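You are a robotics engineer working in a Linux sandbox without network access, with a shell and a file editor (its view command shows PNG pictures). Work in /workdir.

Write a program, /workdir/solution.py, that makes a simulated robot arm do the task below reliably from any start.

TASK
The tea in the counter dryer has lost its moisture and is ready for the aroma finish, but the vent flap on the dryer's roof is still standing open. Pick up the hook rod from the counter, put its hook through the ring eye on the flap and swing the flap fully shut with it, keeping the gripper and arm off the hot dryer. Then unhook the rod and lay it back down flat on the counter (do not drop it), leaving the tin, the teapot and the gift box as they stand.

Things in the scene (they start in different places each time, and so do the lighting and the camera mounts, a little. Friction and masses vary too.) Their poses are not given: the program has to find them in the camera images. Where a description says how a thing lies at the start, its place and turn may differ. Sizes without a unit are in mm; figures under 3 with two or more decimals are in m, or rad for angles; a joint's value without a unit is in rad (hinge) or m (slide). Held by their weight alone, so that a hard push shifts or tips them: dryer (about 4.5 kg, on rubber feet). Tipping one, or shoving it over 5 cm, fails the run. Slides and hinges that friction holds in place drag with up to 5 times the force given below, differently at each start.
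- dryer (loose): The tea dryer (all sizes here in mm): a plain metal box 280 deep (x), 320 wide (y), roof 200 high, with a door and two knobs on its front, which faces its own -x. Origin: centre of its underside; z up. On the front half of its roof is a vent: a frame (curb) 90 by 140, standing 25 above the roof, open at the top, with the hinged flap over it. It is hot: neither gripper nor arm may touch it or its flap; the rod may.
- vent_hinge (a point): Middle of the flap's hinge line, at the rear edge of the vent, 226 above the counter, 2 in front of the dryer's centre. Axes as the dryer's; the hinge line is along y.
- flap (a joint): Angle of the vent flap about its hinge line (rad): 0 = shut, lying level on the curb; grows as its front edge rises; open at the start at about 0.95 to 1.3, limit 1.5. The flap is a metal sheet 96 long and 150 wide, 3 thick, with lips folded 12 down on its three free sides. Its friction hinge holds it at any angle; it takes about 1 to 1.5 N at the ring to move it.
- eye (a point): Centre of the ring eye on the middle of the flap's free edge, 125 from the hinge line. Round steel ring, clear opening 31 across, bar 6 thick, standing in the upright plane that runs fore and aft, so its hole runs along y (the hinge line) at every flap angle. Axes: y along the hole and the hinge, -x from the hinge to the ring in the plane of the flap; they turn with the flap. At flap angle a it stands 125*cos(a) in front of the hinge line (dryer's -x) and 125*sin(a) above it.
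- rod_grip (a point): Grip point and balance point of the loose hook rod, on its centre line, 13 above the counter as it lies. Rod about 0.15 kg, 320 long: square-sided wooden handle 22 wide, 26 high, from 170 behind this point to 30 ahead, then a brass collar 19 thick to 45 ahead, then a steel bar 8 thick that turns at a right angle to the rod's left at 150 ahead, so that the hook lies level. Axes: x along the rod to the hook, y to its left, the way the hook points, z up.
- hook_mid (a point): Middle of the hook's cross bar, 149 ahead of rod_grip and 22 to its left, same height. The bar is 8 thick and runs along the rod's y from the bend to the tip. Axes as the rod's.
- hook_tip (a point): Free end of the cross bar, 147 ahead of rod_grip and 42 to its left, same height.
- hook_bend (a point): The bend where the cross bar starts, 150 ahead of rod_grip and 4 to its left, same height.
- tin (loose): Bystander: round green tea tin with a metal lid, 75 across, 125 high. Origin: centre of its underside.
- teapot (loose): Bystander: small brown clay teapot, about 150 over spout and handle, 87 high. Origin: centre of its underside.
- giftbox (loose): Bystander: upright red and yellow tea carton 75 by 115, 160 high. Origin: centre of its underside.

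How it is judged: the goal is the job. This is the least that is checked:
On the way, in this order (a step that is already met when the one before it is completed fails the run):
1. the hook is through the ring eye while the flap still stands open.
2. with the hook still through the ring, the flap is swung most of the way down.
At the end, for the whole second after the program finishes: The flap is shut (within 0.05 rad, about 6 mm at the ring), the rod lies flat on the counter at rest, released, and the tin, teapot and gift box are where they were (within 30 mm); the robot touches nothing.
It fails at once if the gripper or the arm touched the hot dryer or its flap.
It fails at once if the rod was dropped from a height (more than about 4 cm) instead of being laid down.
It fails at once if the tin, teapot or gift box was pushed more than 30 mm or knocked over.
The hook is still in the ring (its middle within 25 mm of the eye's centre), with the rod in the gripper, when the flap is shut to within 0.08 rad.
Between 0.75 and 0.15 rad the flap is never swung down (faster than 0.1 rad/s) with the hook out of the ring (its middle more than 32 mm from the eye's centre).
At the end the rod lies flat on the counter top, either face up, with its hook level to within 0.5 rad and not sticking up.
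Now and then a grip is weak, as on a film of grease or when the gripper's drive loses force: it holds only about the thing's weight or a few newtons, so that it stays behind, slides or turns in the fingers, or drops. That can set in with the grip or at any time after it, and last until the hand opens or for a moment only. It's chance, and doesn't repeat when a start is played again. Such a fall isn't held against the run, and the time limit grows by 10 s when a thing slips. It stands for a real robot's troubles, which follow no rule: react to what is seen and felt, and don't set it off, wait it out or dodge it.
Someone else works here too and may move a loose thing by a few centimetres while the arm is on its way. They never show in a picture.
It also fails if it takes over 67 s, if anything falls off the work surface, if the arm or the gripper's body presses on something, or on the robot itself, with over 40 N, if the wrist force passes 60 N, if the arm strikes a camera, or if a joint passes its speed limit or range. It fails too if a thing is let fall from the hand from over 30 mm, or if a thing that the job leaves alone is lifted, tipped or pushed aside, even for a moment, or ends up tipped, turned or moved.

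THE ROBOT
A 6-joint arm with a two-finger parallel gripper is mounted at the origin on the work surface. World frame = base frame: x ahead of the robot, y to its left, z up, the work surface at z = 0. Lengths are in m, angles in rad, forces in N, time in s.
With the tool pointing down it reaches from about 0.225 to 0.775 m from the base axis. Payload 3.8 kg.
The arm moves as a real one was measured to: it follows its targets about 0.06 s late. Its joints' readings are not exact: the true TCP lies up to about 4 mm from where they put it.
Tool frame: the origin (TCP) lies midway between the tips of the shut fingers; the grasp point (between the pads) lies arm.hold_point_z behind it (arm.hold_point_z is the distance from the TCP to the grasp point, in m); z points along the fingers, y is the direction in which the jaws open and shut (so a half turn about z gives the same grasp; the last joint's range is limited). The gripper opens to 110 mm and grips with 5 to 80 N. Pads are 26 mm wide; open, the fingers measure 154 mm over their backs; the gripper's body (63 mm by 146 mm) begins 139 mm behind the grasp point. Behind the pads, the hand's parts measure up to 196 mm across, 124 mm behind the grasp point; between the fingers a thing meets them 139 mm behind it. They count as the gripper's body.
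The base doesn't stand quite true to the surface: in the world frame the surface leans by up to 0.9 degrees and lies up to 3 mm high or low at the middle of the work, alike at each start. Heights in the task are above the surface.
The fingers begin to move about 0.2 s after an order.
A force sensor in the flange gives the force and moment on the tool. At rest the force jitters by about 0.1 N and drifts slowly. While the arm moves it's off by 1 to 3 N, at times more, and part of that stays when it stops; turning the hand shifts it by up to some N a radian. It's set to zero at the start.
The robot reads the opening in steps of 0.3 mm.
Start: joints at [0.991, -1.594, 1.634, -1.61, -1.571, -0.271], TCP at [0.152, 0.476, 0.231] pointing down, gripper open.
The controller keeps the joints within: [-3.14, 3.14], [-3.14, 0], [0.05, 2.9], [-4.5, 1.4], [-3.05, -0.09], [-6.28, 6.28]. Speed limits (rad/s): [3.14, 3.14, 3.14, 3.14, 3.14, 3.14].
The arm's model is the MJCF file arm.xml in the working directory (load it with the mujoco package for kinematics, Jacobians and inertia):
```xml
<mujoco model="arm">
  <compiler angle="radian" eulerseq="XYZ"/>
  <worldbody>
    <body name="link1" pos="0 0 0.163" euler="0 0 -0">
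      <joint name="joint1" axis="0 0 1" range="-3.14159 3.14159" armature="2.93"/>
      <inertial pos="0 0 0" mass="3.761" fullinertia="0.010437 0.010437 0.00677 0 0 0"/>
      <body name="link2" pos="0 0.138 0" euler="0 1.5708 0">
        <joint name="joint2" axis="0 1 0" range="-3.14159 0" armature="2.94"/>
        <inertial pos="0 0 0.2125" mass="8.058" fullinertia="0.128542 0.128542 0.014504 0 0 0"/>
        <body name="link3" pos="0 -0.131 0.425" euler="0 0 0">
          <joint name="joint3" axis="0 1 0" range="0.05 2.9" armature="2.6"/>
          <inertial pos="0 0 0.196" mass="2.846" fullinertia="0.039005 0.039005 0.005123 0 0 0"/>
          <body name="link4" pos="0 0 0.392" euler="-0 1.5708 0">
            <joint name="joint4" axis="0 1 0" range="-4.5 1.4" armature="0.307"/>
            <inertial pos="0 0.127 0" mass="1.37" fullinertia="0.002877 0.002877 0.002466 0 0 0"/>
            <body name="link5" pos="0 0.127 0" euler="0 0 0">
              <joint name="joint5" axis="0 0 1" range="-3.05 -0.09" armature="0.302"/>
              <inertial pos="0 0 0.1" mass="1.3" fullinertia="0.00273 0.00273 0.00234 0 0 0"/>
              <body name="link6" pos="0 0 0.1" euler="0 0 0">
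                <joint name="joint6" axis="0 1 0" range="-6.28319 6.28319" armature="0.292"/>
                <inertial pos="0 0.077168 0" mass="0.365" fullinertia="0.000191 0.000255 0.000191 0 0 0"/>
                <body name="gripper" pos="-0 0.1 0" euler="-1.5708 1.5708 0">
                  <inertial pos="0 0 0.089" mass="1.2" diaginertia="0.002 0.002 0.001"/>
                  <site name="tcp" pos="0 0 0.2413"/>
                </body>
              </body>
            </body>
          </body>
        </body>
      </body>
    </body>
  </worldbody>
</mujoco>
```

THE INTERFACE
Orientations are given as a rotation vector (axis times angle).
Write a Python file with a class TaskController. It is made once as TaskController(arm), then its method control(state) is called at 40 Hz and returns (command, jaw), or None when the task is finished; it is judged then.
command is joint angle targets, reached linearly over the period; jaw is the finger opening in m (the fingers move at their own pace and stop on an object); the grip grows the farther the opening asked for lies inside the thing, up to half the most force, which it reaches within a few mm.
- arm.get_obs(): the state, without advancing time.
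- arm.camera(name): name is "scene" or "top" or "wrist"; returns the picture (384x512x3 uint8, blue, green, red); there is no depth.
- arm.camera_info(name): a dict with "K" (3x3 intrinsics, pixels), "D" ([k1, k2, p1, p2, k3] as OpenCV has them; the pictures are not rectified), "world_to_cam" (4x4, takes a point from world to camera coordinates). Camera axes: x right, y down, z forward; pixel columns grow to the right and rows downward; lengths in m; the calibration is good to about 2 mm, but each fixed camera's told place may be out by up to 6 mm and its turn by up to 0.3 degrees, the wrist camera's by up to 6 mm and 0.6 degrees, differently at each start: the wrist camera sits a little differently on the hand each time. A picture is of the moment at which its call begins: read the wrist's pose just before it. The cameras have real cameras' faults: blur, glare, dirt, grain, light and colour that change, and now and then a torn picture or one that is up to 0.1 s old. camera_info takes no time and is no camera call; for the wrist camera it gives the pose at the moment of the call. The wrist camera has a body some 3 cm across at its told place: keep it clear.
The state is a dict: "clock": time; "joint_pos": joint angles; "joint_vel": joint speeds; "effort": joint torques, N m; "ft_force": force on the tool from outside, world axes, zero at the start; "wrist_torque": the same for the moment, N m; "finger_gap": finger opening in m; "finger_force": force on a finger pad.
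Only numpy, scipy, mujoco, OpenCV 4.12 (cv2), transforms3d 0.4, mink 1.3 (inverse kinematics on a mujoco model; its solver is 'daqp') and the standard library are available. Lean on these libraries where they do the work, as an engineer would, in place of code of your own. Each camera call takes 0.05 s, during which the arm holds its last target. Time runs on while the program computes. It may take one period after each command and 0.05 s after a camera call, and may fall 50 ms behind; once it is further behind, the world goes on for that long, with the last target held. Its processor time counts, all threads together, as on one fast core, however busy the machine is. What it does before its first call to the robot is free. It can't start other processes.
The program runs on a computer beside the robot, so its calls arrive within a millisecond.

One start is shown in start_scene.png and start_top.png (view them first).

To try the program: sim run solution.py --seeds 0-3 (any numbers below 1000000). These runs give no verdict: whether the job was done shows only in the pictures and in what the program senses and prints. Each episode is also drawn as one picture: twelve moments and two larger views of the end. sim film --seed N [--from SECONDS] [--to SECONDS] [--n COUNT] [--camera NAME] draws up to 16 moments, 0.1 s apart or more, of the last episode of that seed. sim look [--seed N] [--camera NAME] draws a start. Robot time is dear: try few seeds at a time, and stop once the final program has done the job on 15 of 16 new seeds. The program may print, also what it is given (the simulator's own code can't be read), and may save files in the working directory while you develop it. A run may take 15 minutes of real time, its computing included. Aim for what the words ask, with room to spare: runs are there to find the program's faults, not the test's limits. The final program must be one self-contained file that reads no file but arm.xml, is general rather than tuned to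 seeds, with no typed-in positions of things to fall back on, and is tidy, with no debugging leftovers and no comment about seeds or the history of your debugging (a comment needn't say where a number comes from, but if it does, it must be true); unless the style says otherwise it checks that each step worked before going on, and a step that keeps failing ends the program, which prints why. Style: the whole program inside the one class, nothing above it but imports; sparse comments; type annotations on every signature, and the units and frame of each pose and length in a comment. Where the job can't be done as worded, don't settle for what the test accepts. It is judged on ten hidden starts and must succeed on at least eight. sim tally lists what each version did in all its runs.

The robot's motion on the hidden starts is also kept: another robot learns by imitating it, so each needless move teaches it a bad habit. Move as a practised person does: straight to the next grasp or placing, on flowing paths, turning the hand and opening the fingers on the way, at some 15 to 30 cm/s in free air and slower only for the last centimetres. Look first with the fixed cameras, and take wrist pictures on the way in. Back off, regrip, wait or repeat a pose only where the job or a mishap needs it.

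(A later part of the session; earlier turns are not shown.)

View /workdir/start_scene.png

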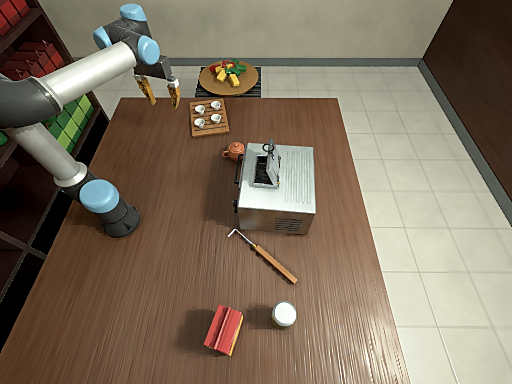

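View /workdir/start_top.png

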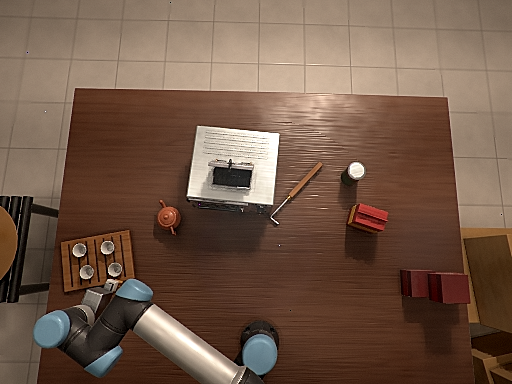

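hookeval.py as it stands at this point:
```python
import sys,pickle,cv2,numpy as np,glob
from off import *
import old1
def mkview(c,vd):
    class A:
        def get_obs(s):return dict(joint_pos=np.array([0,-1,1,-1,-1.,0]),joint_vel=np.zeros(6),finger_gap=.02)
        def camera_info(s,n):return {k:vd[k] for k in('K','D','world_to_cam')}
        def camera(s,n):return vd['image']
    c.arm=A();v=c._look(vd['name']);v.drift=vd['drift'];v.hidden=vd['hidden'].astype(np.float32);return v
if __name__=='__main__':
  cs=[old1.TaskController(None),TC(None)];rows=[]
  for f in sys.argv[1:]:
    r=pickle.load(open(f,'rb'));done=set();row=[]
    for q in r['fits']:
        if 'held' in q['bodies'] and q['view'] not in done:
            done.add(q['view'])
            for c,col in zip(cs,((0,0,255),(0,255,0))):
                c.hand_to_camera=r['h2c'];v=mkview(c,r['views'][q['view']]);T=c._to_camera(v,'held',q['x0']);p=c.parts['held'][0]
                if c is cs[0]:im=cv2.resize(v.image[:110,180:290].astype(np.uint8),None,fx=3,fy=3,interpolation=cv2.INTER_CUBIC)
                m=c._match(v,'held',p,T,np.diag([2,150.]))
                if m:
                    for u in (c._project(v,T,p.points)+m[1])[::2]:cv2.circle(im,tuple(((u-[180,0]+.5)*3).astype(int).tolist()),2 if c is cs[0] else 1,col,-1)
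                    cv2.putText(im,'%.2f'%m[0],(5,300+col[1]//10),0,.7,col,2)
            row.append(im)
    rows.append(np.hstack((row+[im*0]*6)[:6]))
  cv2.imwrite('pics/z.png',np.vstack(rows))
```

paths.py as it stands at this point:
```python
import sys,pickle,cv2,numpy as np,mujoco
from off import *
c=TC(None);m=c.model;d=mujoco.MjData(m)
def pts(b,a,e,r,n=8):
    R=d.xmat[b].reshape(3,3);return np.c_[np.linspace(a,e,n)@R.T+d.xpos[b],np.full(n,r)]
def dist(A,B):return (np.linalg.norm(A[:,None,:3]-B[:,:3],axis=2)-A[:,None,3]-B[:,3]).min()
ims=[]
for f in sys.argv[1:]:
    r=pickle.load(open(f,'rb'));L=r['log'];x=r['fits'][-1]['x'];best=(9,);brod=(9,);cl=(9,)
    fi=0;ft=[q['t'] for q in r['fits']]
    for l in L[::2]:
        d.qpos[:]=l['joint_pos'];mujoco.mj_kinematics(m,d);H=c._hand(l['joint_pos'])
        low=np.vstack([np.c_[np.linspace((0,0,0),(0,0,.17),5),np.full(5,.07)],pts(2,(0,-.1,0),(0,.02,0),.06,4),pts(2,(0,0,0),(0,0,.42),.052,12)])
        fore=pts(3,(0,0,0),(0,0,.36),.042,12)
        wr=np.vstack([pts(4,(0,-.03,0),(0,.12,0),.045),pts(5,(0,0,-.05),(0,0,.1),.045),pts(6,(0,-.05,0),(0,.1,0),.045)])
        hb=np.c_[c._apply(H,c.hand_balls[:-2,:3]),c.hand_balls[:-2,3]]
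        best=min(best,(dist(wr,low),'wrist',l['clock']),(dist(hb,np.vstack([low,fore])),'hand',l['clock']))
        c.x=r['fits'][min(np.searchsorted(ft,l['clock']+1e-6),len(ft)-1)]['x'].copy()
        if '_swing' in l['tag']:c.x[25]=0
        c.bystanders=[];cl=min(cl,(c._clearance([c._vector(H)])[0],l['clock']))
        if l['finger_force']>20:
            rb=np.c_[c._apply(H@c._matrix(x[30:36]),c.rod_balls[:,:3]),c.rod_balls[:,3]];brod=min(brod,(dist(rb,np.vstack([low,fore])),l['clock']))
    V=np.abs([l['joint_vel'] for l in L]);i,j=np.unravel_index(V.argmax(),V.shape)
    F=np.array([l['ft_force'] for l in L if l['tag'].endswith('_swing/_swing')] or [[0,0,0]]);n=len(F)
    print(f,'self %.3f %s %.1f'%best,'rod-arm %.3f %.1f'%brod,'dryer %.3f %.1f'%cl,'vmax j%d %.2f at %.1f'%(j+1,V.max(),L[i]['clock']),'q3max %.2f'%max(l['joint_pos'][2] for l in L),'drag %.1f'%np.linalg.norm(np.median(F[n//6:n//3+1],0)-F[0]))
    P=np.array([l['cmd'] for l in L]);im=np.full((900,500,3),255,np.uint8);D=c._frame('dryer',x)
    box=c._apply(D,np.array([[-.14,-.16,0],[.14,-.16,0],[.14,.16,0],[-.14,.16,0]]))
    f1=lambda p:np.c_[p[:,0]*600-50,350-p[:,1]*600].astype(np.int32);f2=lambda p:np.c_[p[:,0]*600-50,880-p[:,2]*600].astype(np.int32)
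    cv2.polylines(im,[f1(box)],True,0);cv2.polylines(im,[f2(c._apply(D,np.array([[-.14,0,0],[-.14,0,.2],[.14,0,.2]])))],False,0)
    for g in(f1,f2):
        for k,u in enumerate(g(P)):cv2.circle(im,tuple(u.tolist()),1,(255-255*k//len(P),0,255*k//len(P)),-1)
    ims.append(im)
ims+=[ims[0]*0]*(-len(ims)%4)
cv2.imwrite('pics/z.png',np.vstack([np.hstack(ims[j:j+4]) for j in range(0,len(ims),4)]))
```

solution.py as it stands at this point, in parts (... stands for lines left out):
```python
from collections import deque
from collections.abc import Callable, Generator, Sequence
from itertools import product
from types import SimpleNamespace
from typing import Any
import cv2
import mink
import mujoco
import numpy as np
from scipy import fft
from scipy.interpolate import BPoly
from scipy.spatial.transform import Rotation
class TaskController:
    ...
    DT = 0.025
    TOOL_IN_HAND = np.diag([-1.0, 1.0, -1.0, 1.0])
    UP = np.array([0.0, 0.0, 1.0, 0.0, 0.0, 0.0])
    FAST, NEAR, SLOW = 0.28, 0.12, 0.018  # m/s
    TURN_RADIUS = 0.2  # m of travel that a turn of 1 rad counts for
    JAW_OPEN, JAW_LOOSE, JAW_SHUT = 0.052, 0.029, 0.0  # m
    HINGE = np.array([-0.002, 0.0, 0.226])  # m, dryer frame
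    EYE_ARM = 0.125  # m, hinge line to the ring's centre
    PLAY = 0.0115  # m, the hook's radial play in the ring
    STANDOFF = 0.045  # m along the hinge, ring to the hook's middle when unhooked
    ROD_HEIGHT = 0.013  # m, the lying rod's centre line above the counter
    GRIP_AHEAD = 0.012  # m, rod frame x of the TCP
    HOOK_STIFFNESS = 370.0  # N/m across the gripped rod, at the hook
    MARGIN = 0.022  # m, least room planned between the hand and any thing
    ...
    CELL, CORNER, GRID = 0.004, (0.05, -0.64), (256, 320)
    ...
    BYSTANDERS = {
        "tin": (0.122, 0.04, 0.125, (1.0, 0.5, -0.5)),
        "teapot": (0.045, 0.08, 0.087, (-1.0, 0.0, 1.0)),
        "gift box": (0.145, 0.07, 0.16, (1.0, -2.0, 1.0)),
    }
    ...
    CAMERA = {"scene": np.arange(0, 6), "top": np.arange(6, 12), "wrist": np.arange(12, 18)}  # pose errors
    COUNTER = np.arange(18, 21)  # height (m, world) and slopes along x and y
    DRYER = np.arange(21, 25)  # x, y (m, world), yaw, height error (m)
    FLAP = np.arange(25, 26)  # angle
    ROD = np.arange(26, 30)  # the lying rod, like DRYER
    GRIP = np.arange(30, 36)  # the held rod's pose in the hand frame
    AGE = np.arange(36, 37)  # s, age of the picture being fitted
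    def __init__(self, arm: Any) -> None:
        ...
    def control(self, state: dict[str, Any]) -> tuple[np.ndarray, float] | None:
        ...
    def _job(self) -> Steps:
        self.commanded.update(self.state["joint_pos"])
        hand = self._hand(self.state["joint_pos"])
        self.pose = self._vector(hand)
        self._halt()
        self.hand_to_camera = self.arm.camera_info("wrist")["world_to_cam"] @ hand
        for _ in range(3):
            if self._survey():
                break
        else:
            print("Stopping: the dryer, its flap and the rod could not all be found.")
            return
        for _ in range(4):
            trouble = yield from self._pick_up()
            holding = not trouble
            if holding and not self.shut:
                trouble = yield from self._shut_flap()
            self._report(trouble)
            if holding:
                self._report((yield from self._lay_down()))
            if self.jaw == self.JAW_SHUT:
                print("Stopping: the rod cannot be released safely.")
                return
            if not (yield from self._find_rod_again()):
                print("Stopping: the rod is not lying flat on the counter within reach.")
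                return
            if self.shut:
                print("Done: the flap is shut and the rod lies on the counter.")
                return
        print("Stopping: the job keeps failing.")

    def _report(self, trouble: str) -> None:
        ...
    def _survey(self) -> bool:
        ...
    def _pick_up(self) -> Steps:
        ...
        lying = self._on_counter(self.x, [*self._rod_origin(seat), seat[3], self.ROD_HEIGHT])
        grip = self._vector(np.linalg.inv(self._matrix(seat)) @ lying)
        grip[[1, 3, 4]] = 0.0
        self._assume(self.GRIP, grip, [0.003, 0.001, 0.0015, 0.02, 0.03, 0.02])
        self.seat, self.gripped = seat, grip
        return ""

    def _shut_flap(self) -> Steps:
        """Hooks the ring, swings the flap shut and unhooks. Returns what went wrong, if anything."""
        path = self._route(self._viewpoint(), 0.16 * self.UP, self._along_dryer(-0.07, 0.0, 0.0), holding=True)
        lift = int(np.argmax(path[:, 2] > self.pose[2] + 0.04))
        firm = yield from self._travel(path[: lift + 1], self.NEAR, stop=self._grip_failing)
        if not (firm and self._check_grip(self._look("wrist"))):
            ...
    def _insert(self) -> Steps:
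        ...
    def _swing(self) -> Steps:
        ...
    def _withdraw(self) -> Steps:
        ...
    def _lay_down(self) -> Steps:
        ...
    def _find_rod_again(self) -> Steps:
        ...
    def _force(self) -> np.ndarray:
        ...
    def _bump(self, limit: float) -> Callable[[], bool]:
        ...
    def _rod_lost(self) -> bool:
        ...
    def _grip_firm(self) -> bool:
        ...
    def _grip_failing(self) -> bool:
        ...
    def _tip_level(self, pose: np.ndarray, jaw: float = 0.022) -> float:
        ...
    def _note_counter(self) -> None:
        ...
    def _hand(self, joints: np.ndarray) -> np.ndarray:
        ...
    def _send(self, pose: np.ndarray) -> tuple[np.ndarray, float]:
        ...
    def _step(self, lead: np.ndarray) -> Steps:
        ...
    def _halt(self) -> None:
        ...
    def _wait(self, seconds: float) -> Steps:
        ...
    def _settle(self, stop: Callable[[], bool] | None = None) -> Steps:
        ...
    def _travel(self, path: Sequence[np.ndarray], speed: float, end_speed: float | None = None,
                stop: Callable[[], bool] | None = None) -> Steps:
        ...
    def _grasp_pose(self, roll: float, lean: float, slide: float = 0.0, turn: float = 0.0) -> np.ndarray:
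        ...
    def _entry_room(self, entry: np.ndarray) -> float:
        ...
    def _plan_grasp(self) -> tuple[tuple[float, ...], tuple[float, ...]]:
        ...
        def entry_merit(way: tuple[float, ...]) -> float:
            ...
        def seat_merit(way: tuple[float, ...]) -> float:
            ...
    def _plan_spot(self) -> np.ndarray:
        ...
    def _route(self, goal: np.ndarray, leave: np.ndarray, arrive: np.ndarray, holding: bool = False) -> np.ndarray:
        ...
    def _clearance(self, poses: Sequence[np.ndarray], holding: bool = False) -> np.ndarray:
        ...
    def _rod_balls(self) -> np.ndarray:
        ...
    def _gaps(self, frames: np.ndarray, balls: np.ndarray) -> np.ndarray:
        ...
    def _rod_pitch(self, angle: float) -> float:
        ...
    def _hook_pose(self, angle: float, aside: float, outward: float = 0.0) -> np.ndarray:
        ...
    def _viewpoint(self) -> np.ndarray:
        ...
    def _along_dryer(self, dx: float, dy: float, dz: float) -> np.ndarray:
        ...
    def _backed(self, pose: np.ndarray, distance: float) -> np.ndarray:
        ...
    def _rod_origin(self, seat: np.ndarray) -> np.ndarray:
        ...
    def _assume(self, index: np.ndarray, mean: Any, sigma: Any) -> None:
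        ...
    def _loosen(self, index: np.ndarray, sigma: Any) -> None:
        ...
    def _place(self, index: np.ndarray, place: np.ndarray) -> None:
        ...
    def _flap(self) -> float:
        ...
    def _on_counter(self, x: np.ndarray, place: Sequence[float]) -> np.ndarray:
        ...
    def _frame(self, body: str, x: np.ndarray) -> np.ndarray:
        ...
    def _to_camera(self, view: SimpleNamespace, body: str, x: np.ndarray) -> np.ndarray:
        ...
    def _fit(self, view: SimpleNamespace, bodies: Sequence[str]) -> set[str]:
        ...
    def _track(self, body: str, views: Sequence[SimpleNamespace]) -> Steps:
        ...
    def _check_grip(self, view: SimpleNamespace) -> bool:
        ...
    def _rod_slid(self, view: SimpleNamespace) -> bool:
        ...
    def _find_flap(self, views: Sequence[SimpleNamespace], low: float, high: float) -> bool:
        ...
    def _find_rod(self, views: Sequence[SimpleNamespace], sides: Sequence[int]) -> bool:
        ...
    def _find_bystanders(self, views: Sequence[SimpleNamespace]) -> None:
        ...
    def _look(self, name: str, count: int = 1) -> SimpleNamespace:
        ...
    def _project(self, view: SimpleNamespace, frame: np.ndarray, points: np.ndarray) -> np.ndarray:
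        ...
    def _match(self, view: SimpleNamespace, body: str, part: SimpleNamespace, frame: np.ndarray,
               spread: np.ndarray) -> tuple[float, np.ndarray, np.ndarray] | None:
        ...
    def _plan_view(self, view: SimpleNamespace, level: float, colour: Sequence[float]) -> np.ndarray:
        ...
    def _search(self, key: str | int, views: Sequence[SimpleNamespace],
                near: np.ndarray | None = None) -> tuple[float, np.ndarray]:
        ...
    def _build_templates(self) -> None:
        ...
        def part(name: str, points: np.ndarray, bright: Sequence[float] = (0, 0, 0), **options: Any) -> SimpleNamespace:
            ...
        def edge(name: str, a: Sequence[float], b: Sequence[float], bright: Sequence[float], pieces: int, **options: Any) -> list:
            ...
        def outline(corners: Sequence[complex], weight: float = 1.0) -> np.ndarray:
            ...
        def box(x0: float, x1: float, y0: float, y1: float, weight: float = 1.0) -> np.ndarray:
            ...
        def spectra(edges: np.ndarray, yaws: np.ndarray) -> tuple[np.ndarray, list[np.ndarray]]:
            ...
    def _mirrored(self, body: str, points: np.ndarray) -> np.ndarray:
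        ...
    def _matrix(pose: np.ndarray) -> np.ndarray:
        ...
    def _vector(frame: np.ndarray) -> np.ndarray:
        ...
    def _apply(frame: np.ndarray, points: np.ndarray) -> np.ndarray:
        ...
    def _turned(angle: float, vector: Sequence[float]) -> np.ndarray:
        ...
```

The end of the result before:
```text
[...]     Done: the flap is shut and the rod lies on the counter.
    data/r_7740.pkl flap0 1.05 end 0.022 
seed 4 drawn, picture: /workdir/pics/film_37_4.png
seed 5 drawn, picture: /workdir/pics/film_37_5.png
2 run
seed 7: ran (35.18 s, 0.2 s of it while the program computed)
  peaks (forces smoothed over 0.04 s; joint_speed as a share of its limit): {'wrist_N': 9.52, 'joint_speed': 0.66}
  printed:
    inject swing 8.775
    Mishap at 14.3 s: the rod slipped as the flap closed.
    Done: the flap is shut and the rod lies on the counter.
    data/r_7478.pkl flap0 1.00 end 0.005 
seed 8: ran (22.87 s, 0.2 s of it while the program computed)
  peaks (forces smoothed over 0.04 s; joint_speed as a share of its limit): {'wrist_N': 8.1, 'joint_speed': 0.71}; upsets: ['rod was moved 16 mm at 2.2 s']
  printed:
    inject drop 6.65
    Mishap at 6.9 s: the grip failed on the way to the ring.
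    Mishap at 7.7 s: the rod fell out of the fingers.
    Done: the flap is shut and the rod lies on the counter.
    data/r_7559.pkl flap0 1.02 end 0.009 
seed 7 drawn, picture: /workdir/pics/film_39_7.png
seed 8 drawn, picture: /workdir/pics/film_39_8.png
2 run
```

```bash
cd /workdir; python show.py data/r_7740.pkl >/dev/null; cp pics/z2.png pics/z4.png; python show.py data/r_7478.pkl | grep -v search; python paths.py data/r_7060.pkl data/r_7740.pkl data/r_7478.pkl data/r_7559.pkl;  python show.py data/r_7478.pkl >/dev/null
```

View /workdir/pics/z.png

View /workdir/pics/z2.png

View /workdir/pics/film_39_8.png

View /workdir/pics/z4.png

```text
(8.775, 'insert', '')
(13.575, 'swing', 'the rod slipped as the flap closed')
(27.25, 'insert', '')
(29.575, 'swing', '')
cam [-0.791 -1.654  2.157 -3.92  -3.397  0.851] counter [-4.215 -4.801 10.549]
slow [(0.0, 0.168), (10.7, 0.058), (14.3, 0.059), (18.5, 0.13), (30.3, 0.052)]
data/r_7060.pkl self 0.060 wrist 25.1 rod-arm 0.069 23.2 dryer 0.032 4.2 vmax j6 2.38 at 23.2 q3max 2.59 drag 1.7
data/r_7740.pkl self 0.030 wrist 18.2 rod-arm 0.139 19.8 dryer 0.026 4.4 vmax j6 2.29 at 25.2 q3max 2.68 drag 3.0
data/r_7478.pkl self 0.072 hand 20.6 rod-arm 0.157 15.4 dryer 0.057 22.8 vmax j6 2.08 at 19.6 q3max 2.53 drag 2.0
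data/r_7559.pkl self 0.029 wrist 10.8 rod-arm 0.151 12.2 dryer 0.062 17.1 vmax j6 2.23 at 18.6 q3max 2.68 drag 5.1
```

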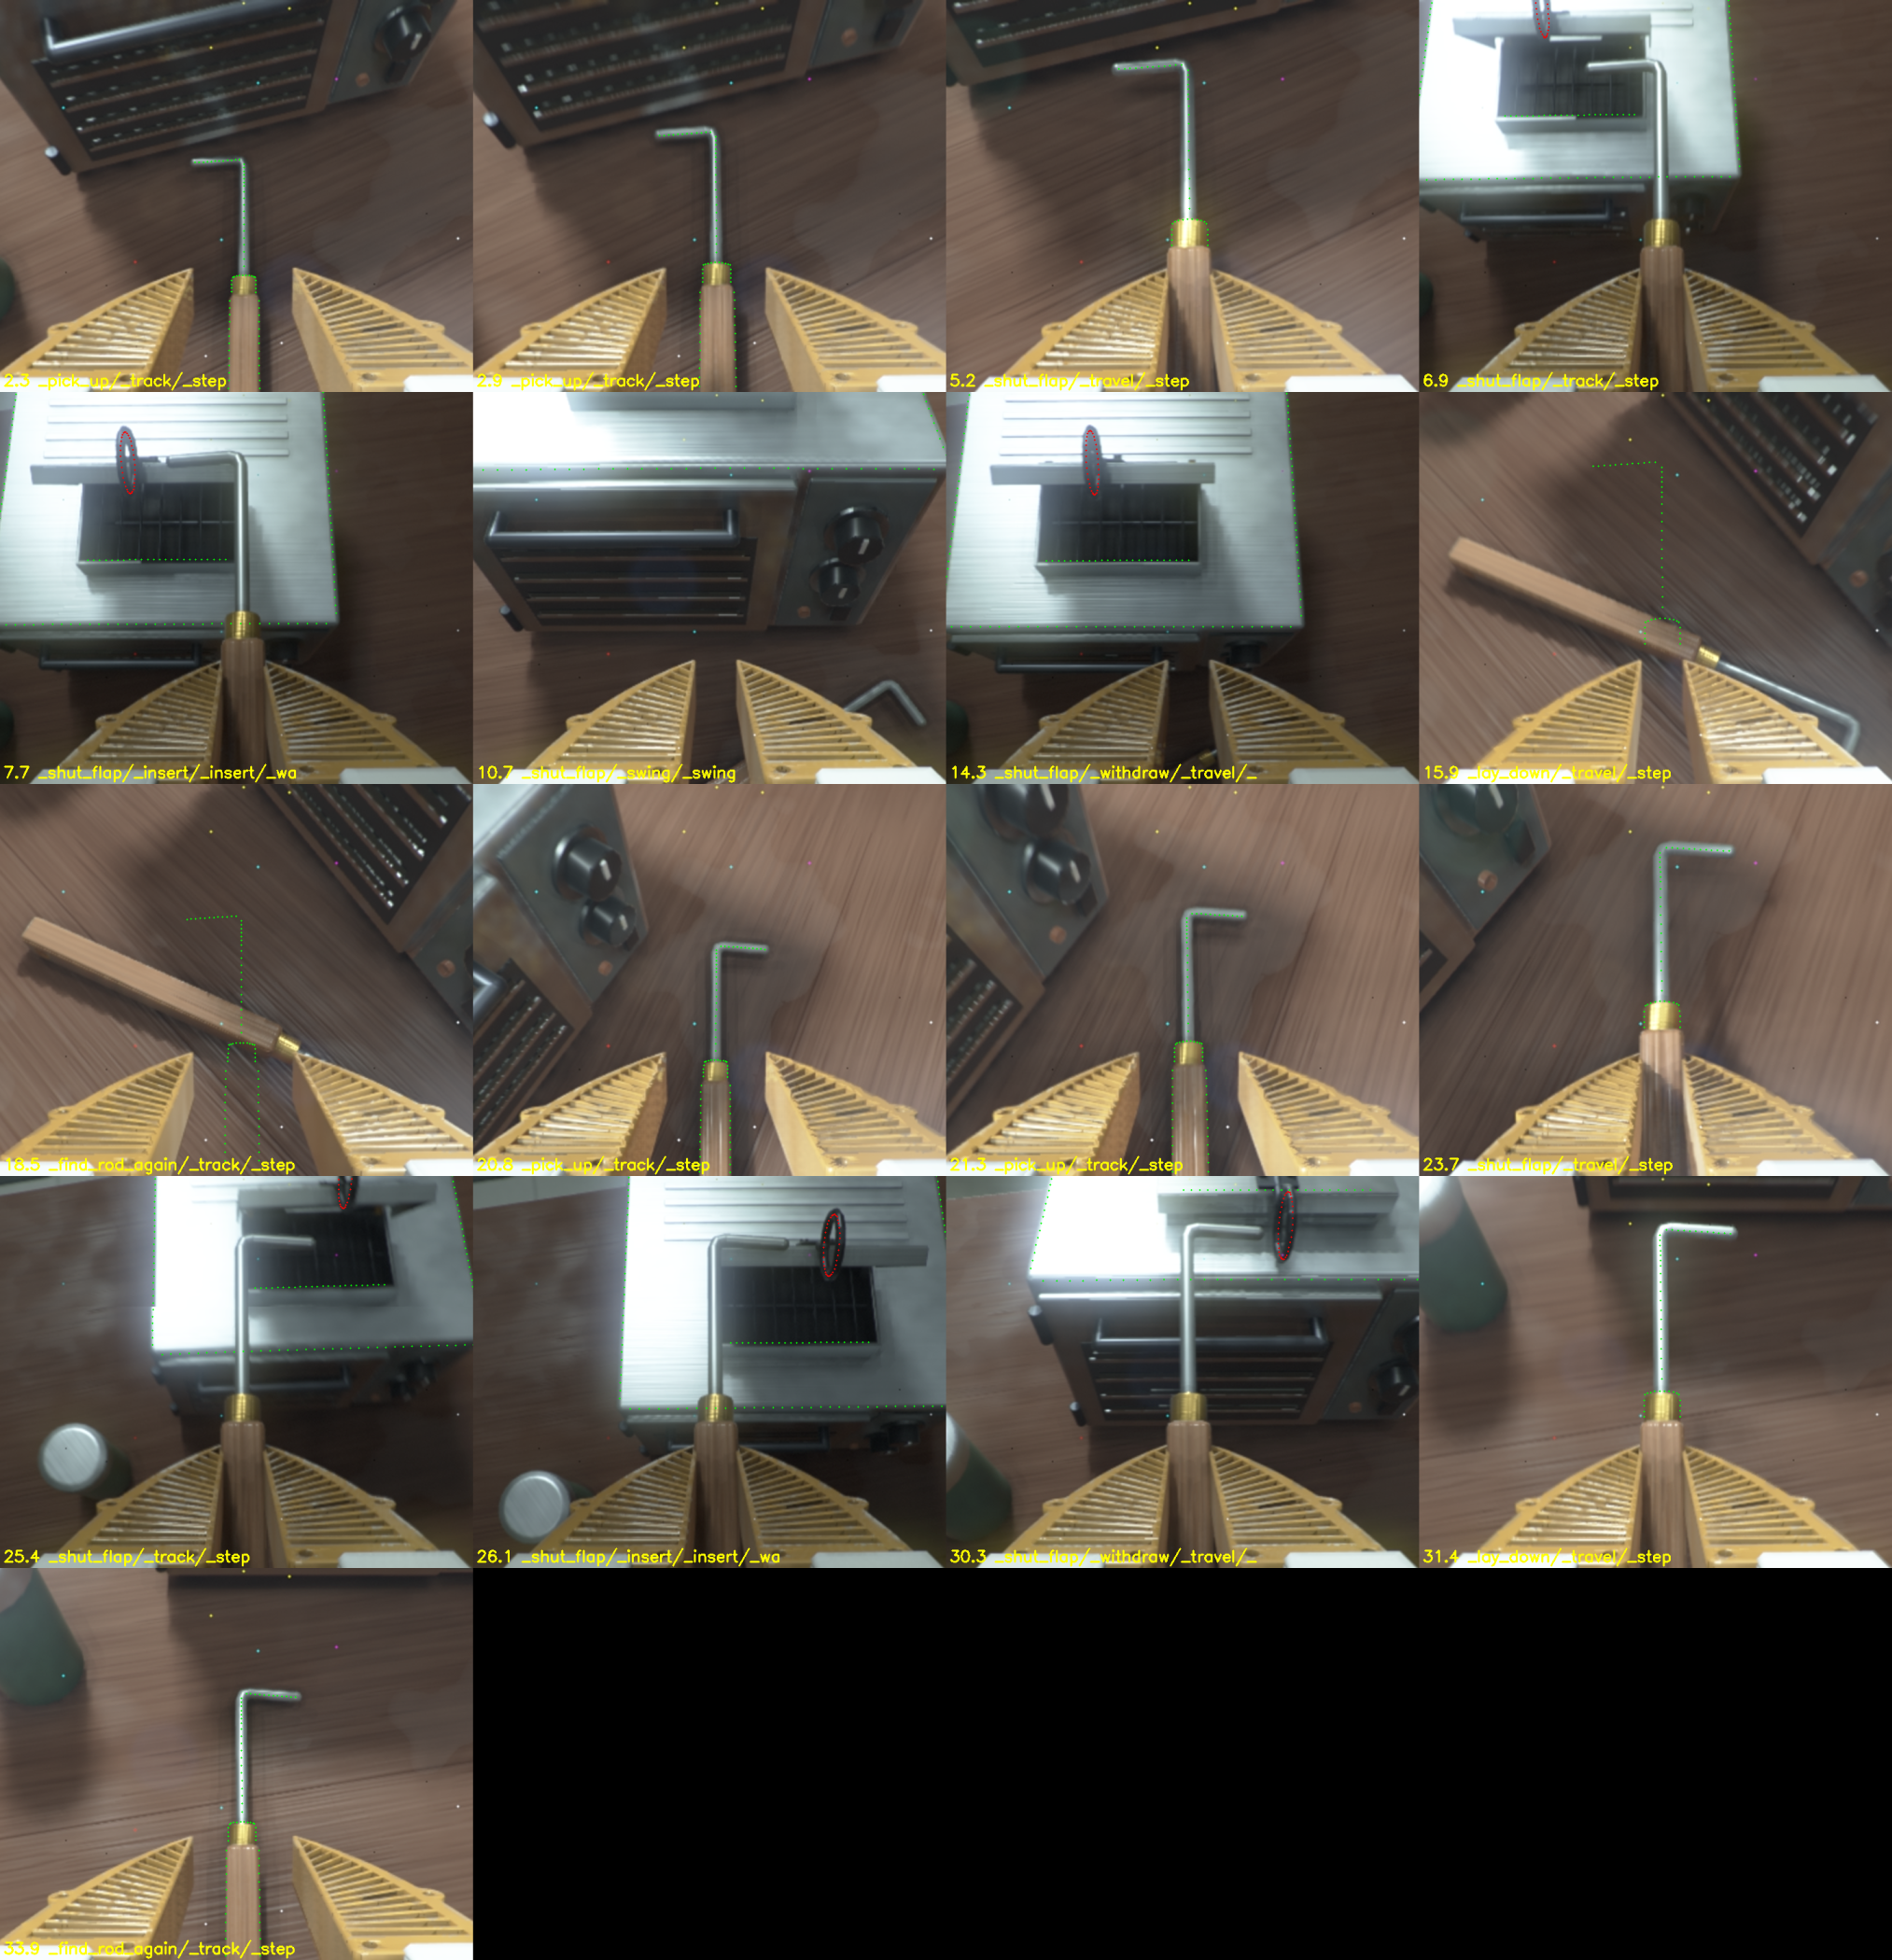

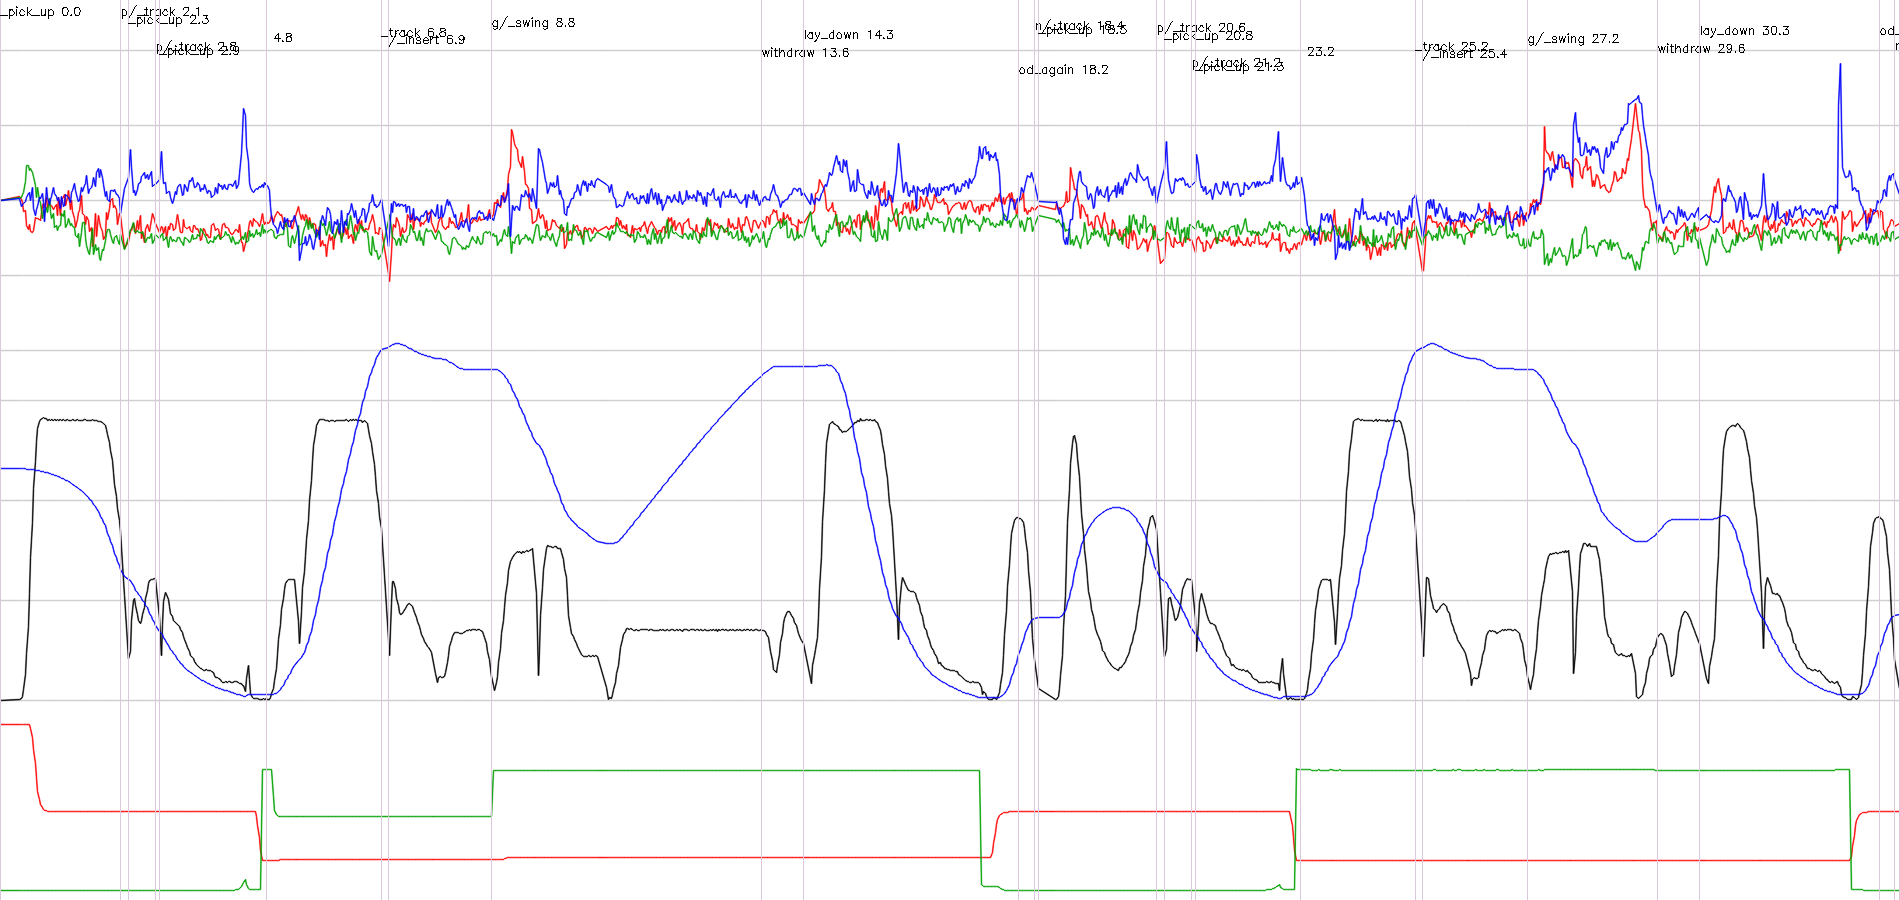

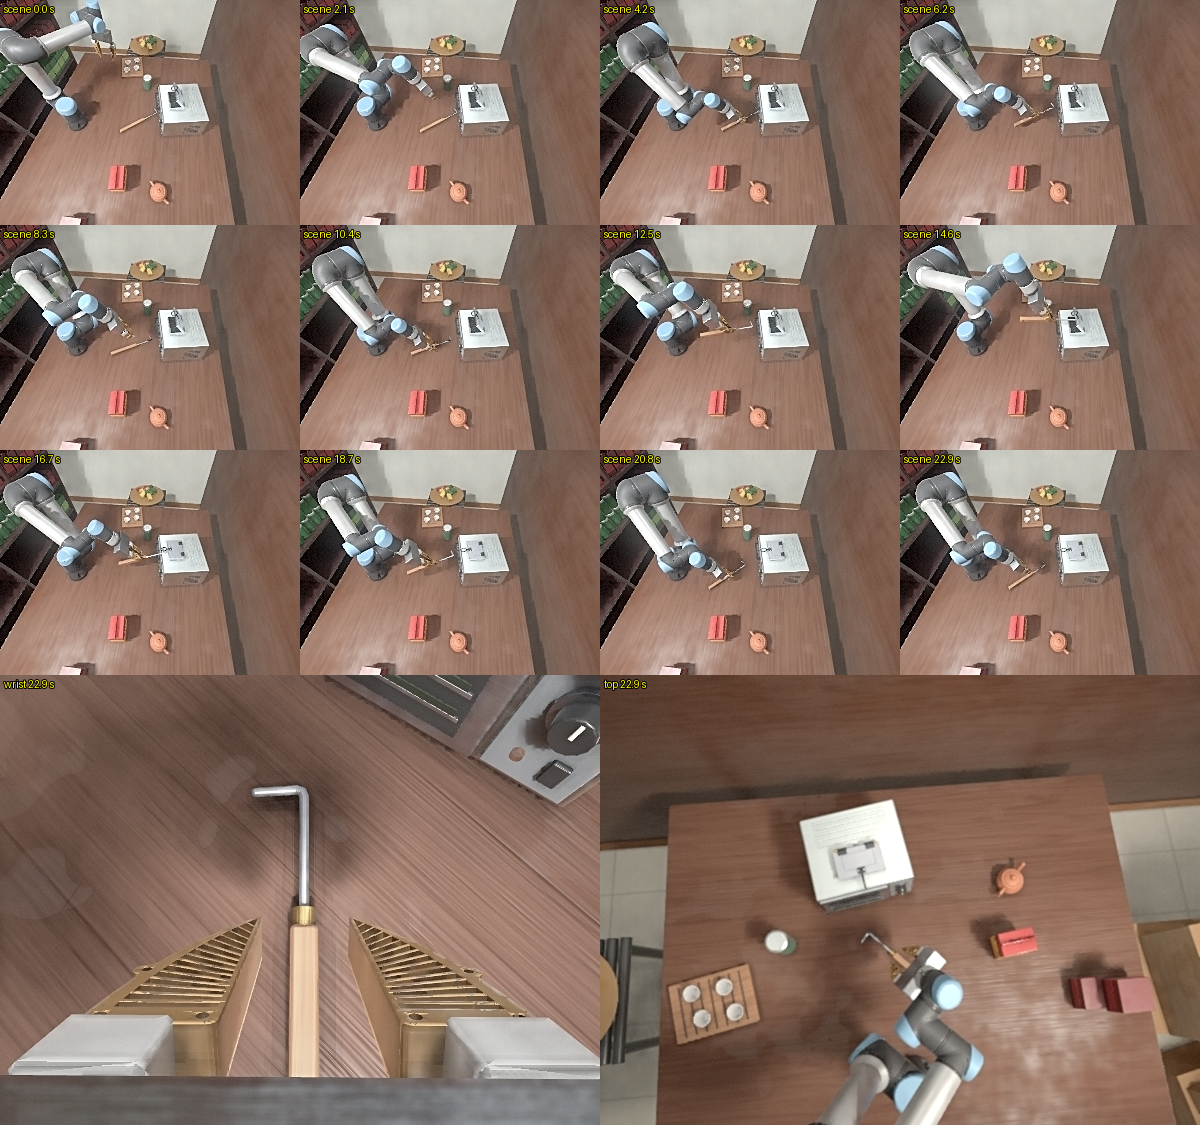

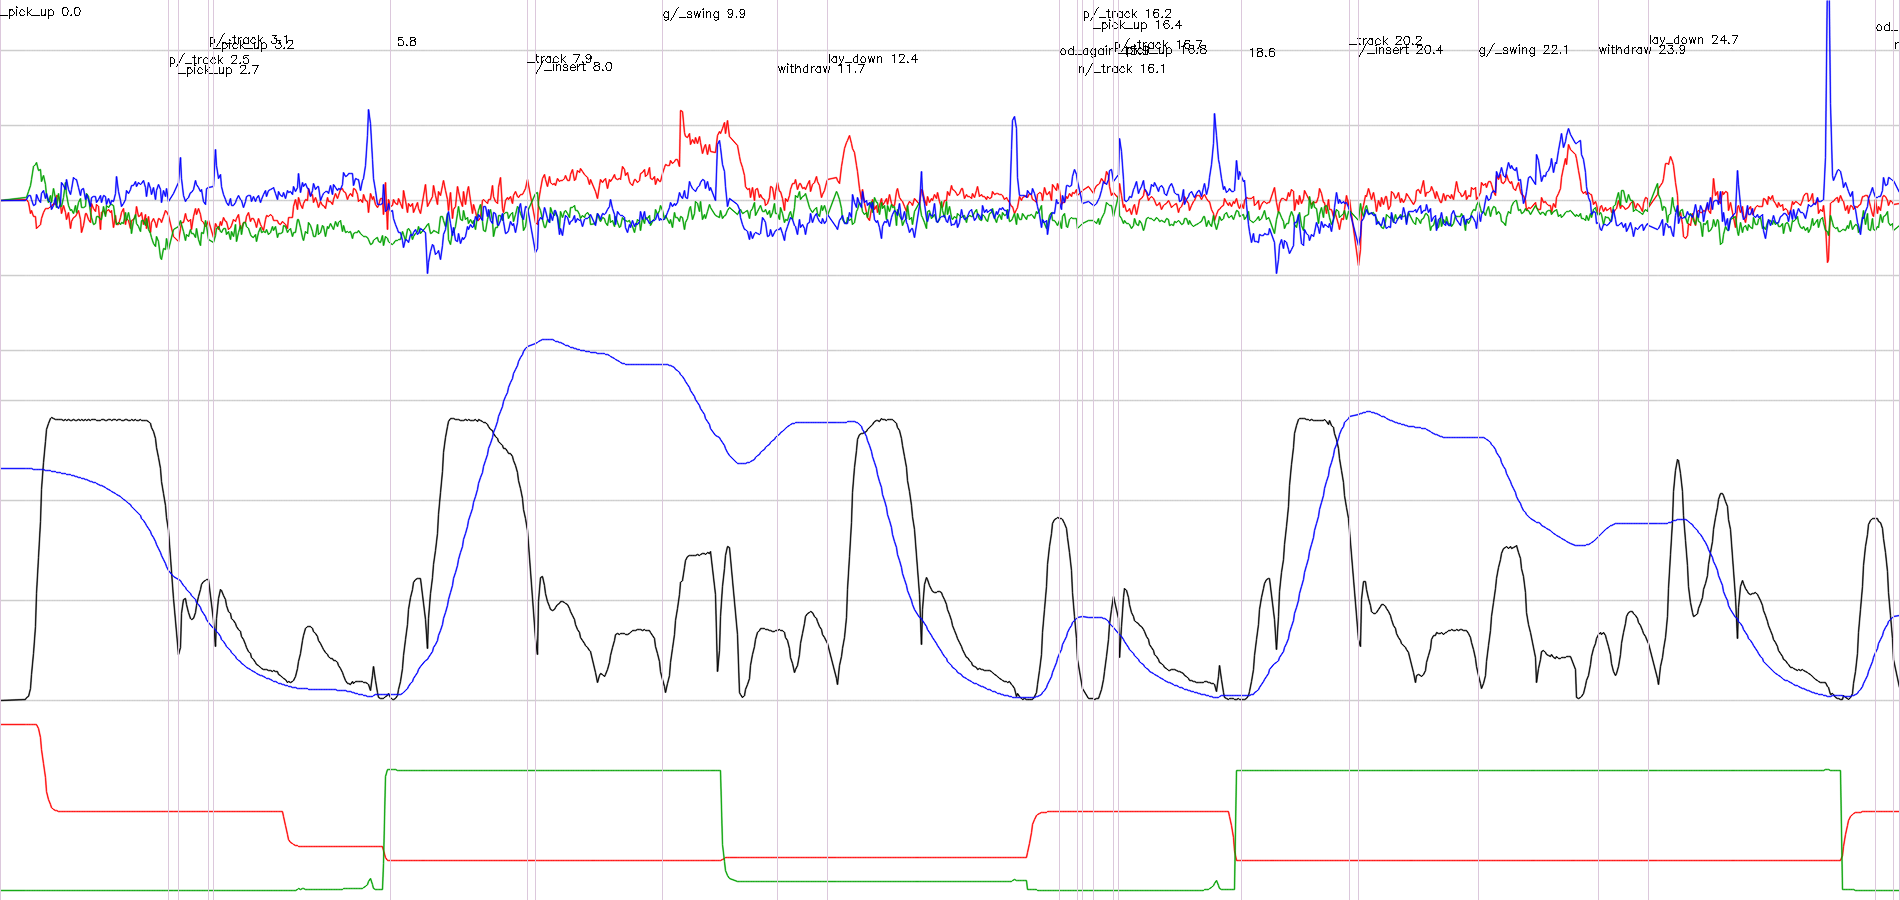

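```bash
cd /workdir; cat > t2.py <<'E'
import pickle,glob,numpy as np,cv2,mujoco
from hookeval import *
c=TC(None);ims=[]
for f in sorted(glob.glob('data/r_*.pkl')):
    r=pickle.load(open(f,'rb'));c.hand_to_camera=r['h2c'];ff=np.array([l['finger_force'] for l in r['log'] if '_shut_flap' in l['tag']]);out=[]
    q=[q for q in r['fits'] if '_insert' in q['tag']][0];c.x=q['x'];c.side=1
    for vd in r['views'][q['view']:q['view']+3]:
        if vd['name']!='wrist':continue
        v=mkview(c,vd);p=c.parts['held'][2];m=c._match(v,'held',p,c._to_camera(v,'held',c.x),np.diag([6.,80]));out.append(m and (round(float(m[0]),2),m[1].round(1).tolist()))
    print(f,np.percentile(ff,[0,20,50,100]).round(1),out)
    if '7478' in f: cv2.imwrite('pics/z3.png',np.hstack([v['image'] for v in r['views'][q['view']:q['view']+3]]))
exec(open('paths.py').read().split('ims=[]')[0].split('c=TC(None);')[1])
for z in(.005,.2):
 for yaw in(-.8,0,.8):
  row=[]
  for rr in(.48,.44,.40,.37,.34,.31):
    c.commanded.update(np.array([0,-1.594,1.634,-1.61,-1.571,0]));p=np.array([rr,0,z,yaw,0,-.5 if z<.1 else -.7])
    for i in range(80):q=c._send(p)[0]
    d.qpos[:]=q;mujoco.mj_kinematics(m,d);H=c._hand(q)
    low=np.vstack([np.c_[np.linspace((0,0,0),(0,0,.17),5),np.full(5,.07)],pts(2,(0,-.1,0),(0,.02,0),.06,4),pts(2,(0,0,0),(0,0,.42),.052,12)])
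    wr=np.vstack([pts(4,(0,-.03,0),(0,.12,0),.045),pts(5,(0,0,-.05),(0,0,.1),.045),pts(6,(0,-.05,0),(0,.1,0),.045)])
    row.append('%.3f:%.3f'%(np.linalg.norm((H@[0,0,.34,1])[:2]),dist(wr,low)))
  print(z,yaw,row)
E
python t2.py
```

View /workdir/pics/z3.png

```text
data/r_6924.pkl [39.7 39.7 39.7 39.8] [(1.53, [0.10000000149011612, 0.20000000298023224]), (1.42, [0.20000000298023224, -0.699999988079071]), (1.24, [0.5, -1.899999976158142])]
data/r_7059.pkl [40.  40.  40.  40.1] [(1.44, [-0.10000000149011612, 0.6000000238418579]), (1.55, [-0.10000000149011612, -0.10000000149011612]), (1.48, [0.10000000149011612, -1.100000023841858])]
data/r_7060.pkl [40.  40.  40.  40.1] [(1.5, [-0.20000000298023224, 1.0]), (1.55, [-0.10000000149011612, 0.20000000298023224]), (1.45, [0.10000000149011612, -0.699999988079071])]
data/r_7173.pkl [39.5 39.5 39.5 39.8] [(1.21, [-0.20000000298023224, -0.10000000149011612]), (1.18, [-0.10000000149011612, -0.6000000238418579]), (1.19, [-0.0, -0.699999988079071])]
data/r_7256.pkl [39.7 39.8 39.8 39.9] [(0.92, [1.100000023841858, 1.100000023841858]), (0.88, [1.2999999523162842, 0.4000000059604645]), (0.77, [1.7000000476837158, -0.4000000059604645])]
data/r_7421.pkl [39.3 39.5 39.5 39.9] [(1.33, [1.2000000476837158, 0.4000000059604645]), (1.38, [1.2000000476837158, -0.30000001192092896]), (1.27, [2.0999999046325684, -0.8999999761581421])]
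data/r_7475.pkl [40. 40. 40. 40.] [(1.34, [-0.699999988079071, 0.699999988079071]), (1.36, [-0.699999988079071, -1.0]), (1.44, [-0.30000001192092896, -2.0])]
data/r_7478.pkl [24.5 24.5 40.  40. ] [(1.36, [-0.699999988079071, 0.30000001192092896]), (0.42, [-2.5999999046325684, 1.0]), None]
data/r_7491.pkl [40. 40. 40. 40.] [(1.34, [0.0, -0.10000000149011612]), (1.35, [0.10000000149011612, -0.699999988079071]), (1.42, [0.30000001192092896, -2.0999999046325684])]
data/r_7556.pkl [39.9 39.9 39.9 40. ] [(1.21, [0.6000000238418579, 0.699999988079071]), (1.39, [0.800000011920929, -1.0]), (1.37, [0.800000011920929, -1.899999976158142])]
data/r_7559.pkl [ 0.  39.9 39.9 40. ] [(1.24, [0.30000001192092896, 0.699999988079071]), (1.4, [0.699999988079071, -1.100000023841858]), (1.39, [0.30000001192092896, -2.0999999046325684])]
data/r_7738.pkl [40. 40. 40. 40.] [(1.4, [0.10000000149011612, 0.800000011920929]), (1.26, [0.30000001192092896, 0.30000001192092896]), (1.19, [0.8999999761581421, 0.10000000149011612])]
data/r_7740.pkl [ 2.9 39.9 40.  40. ] [(1.4, [0.10000000149011612, 0.699999988079071]), (1.26, [0.30000001192092896, 0.30000001192092896])]
data/r_7830.pkl [39.8 39.8 39.8 40. ] [(1.31, [0.20000000298023224, 0.4000000059604645]), (1.21, [0.699999988079071, -0.4000000059604645]), (1.3, [1.100000023841858, -0.800000011920929])]
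data/r_7882.pkl [39.5 39.6 39.6 39.9] [(1.24, [0.20000000298023224, 0.8999999761581421]), (1.13, [0.10000000149011612, -0.0]), (1.05, [1.100000023841858, -0.8999999761581421])]
data/r_7891.pkl [40.  40.  40.  40.2] [(1.56, [-0.20000000298023224, 0.800000011920929]), (1.64, [-0.10000000149011612, -0.20000000298023224]), (1.57, [-0.10000000149011612, -0.30000001192092896])]
0.005 -0.8 ['0.385:0.115', '0.347:0.083', '0.309:0.050', '0.282:0.027', '0.255:0.004', '0.229:-0.017']
0.005 0 ['0.317:0.059', '0.277:0.023', '0.237:-0.013', '0.207:-0.032', '0.177:-0.038', '0.147:-0.008']
0.005 0.8 ['0.385:0.115', '0.347:0.089', '0.309:0.065', '0.282:0.052', '0.255:0.043', '0.229:0.041']
0.2 -0.8 ['0.363:0.160', '0.328:0.140', '0.293:0.123', '0.268:0.113', '0.245:0.104', '0.222:0.098']
0.2 0 ['0.261:0.103', '0.221:0.088', '0.181:0.087', '0.151:0.109', '0.135:0.093', '0.175:0.044']
0.2 0.8 ['0.363:0.182', '0.328:0.177', '0.293:0.177', '0.268:0.180', '0.245:0.178', '0.222:0.157']
```

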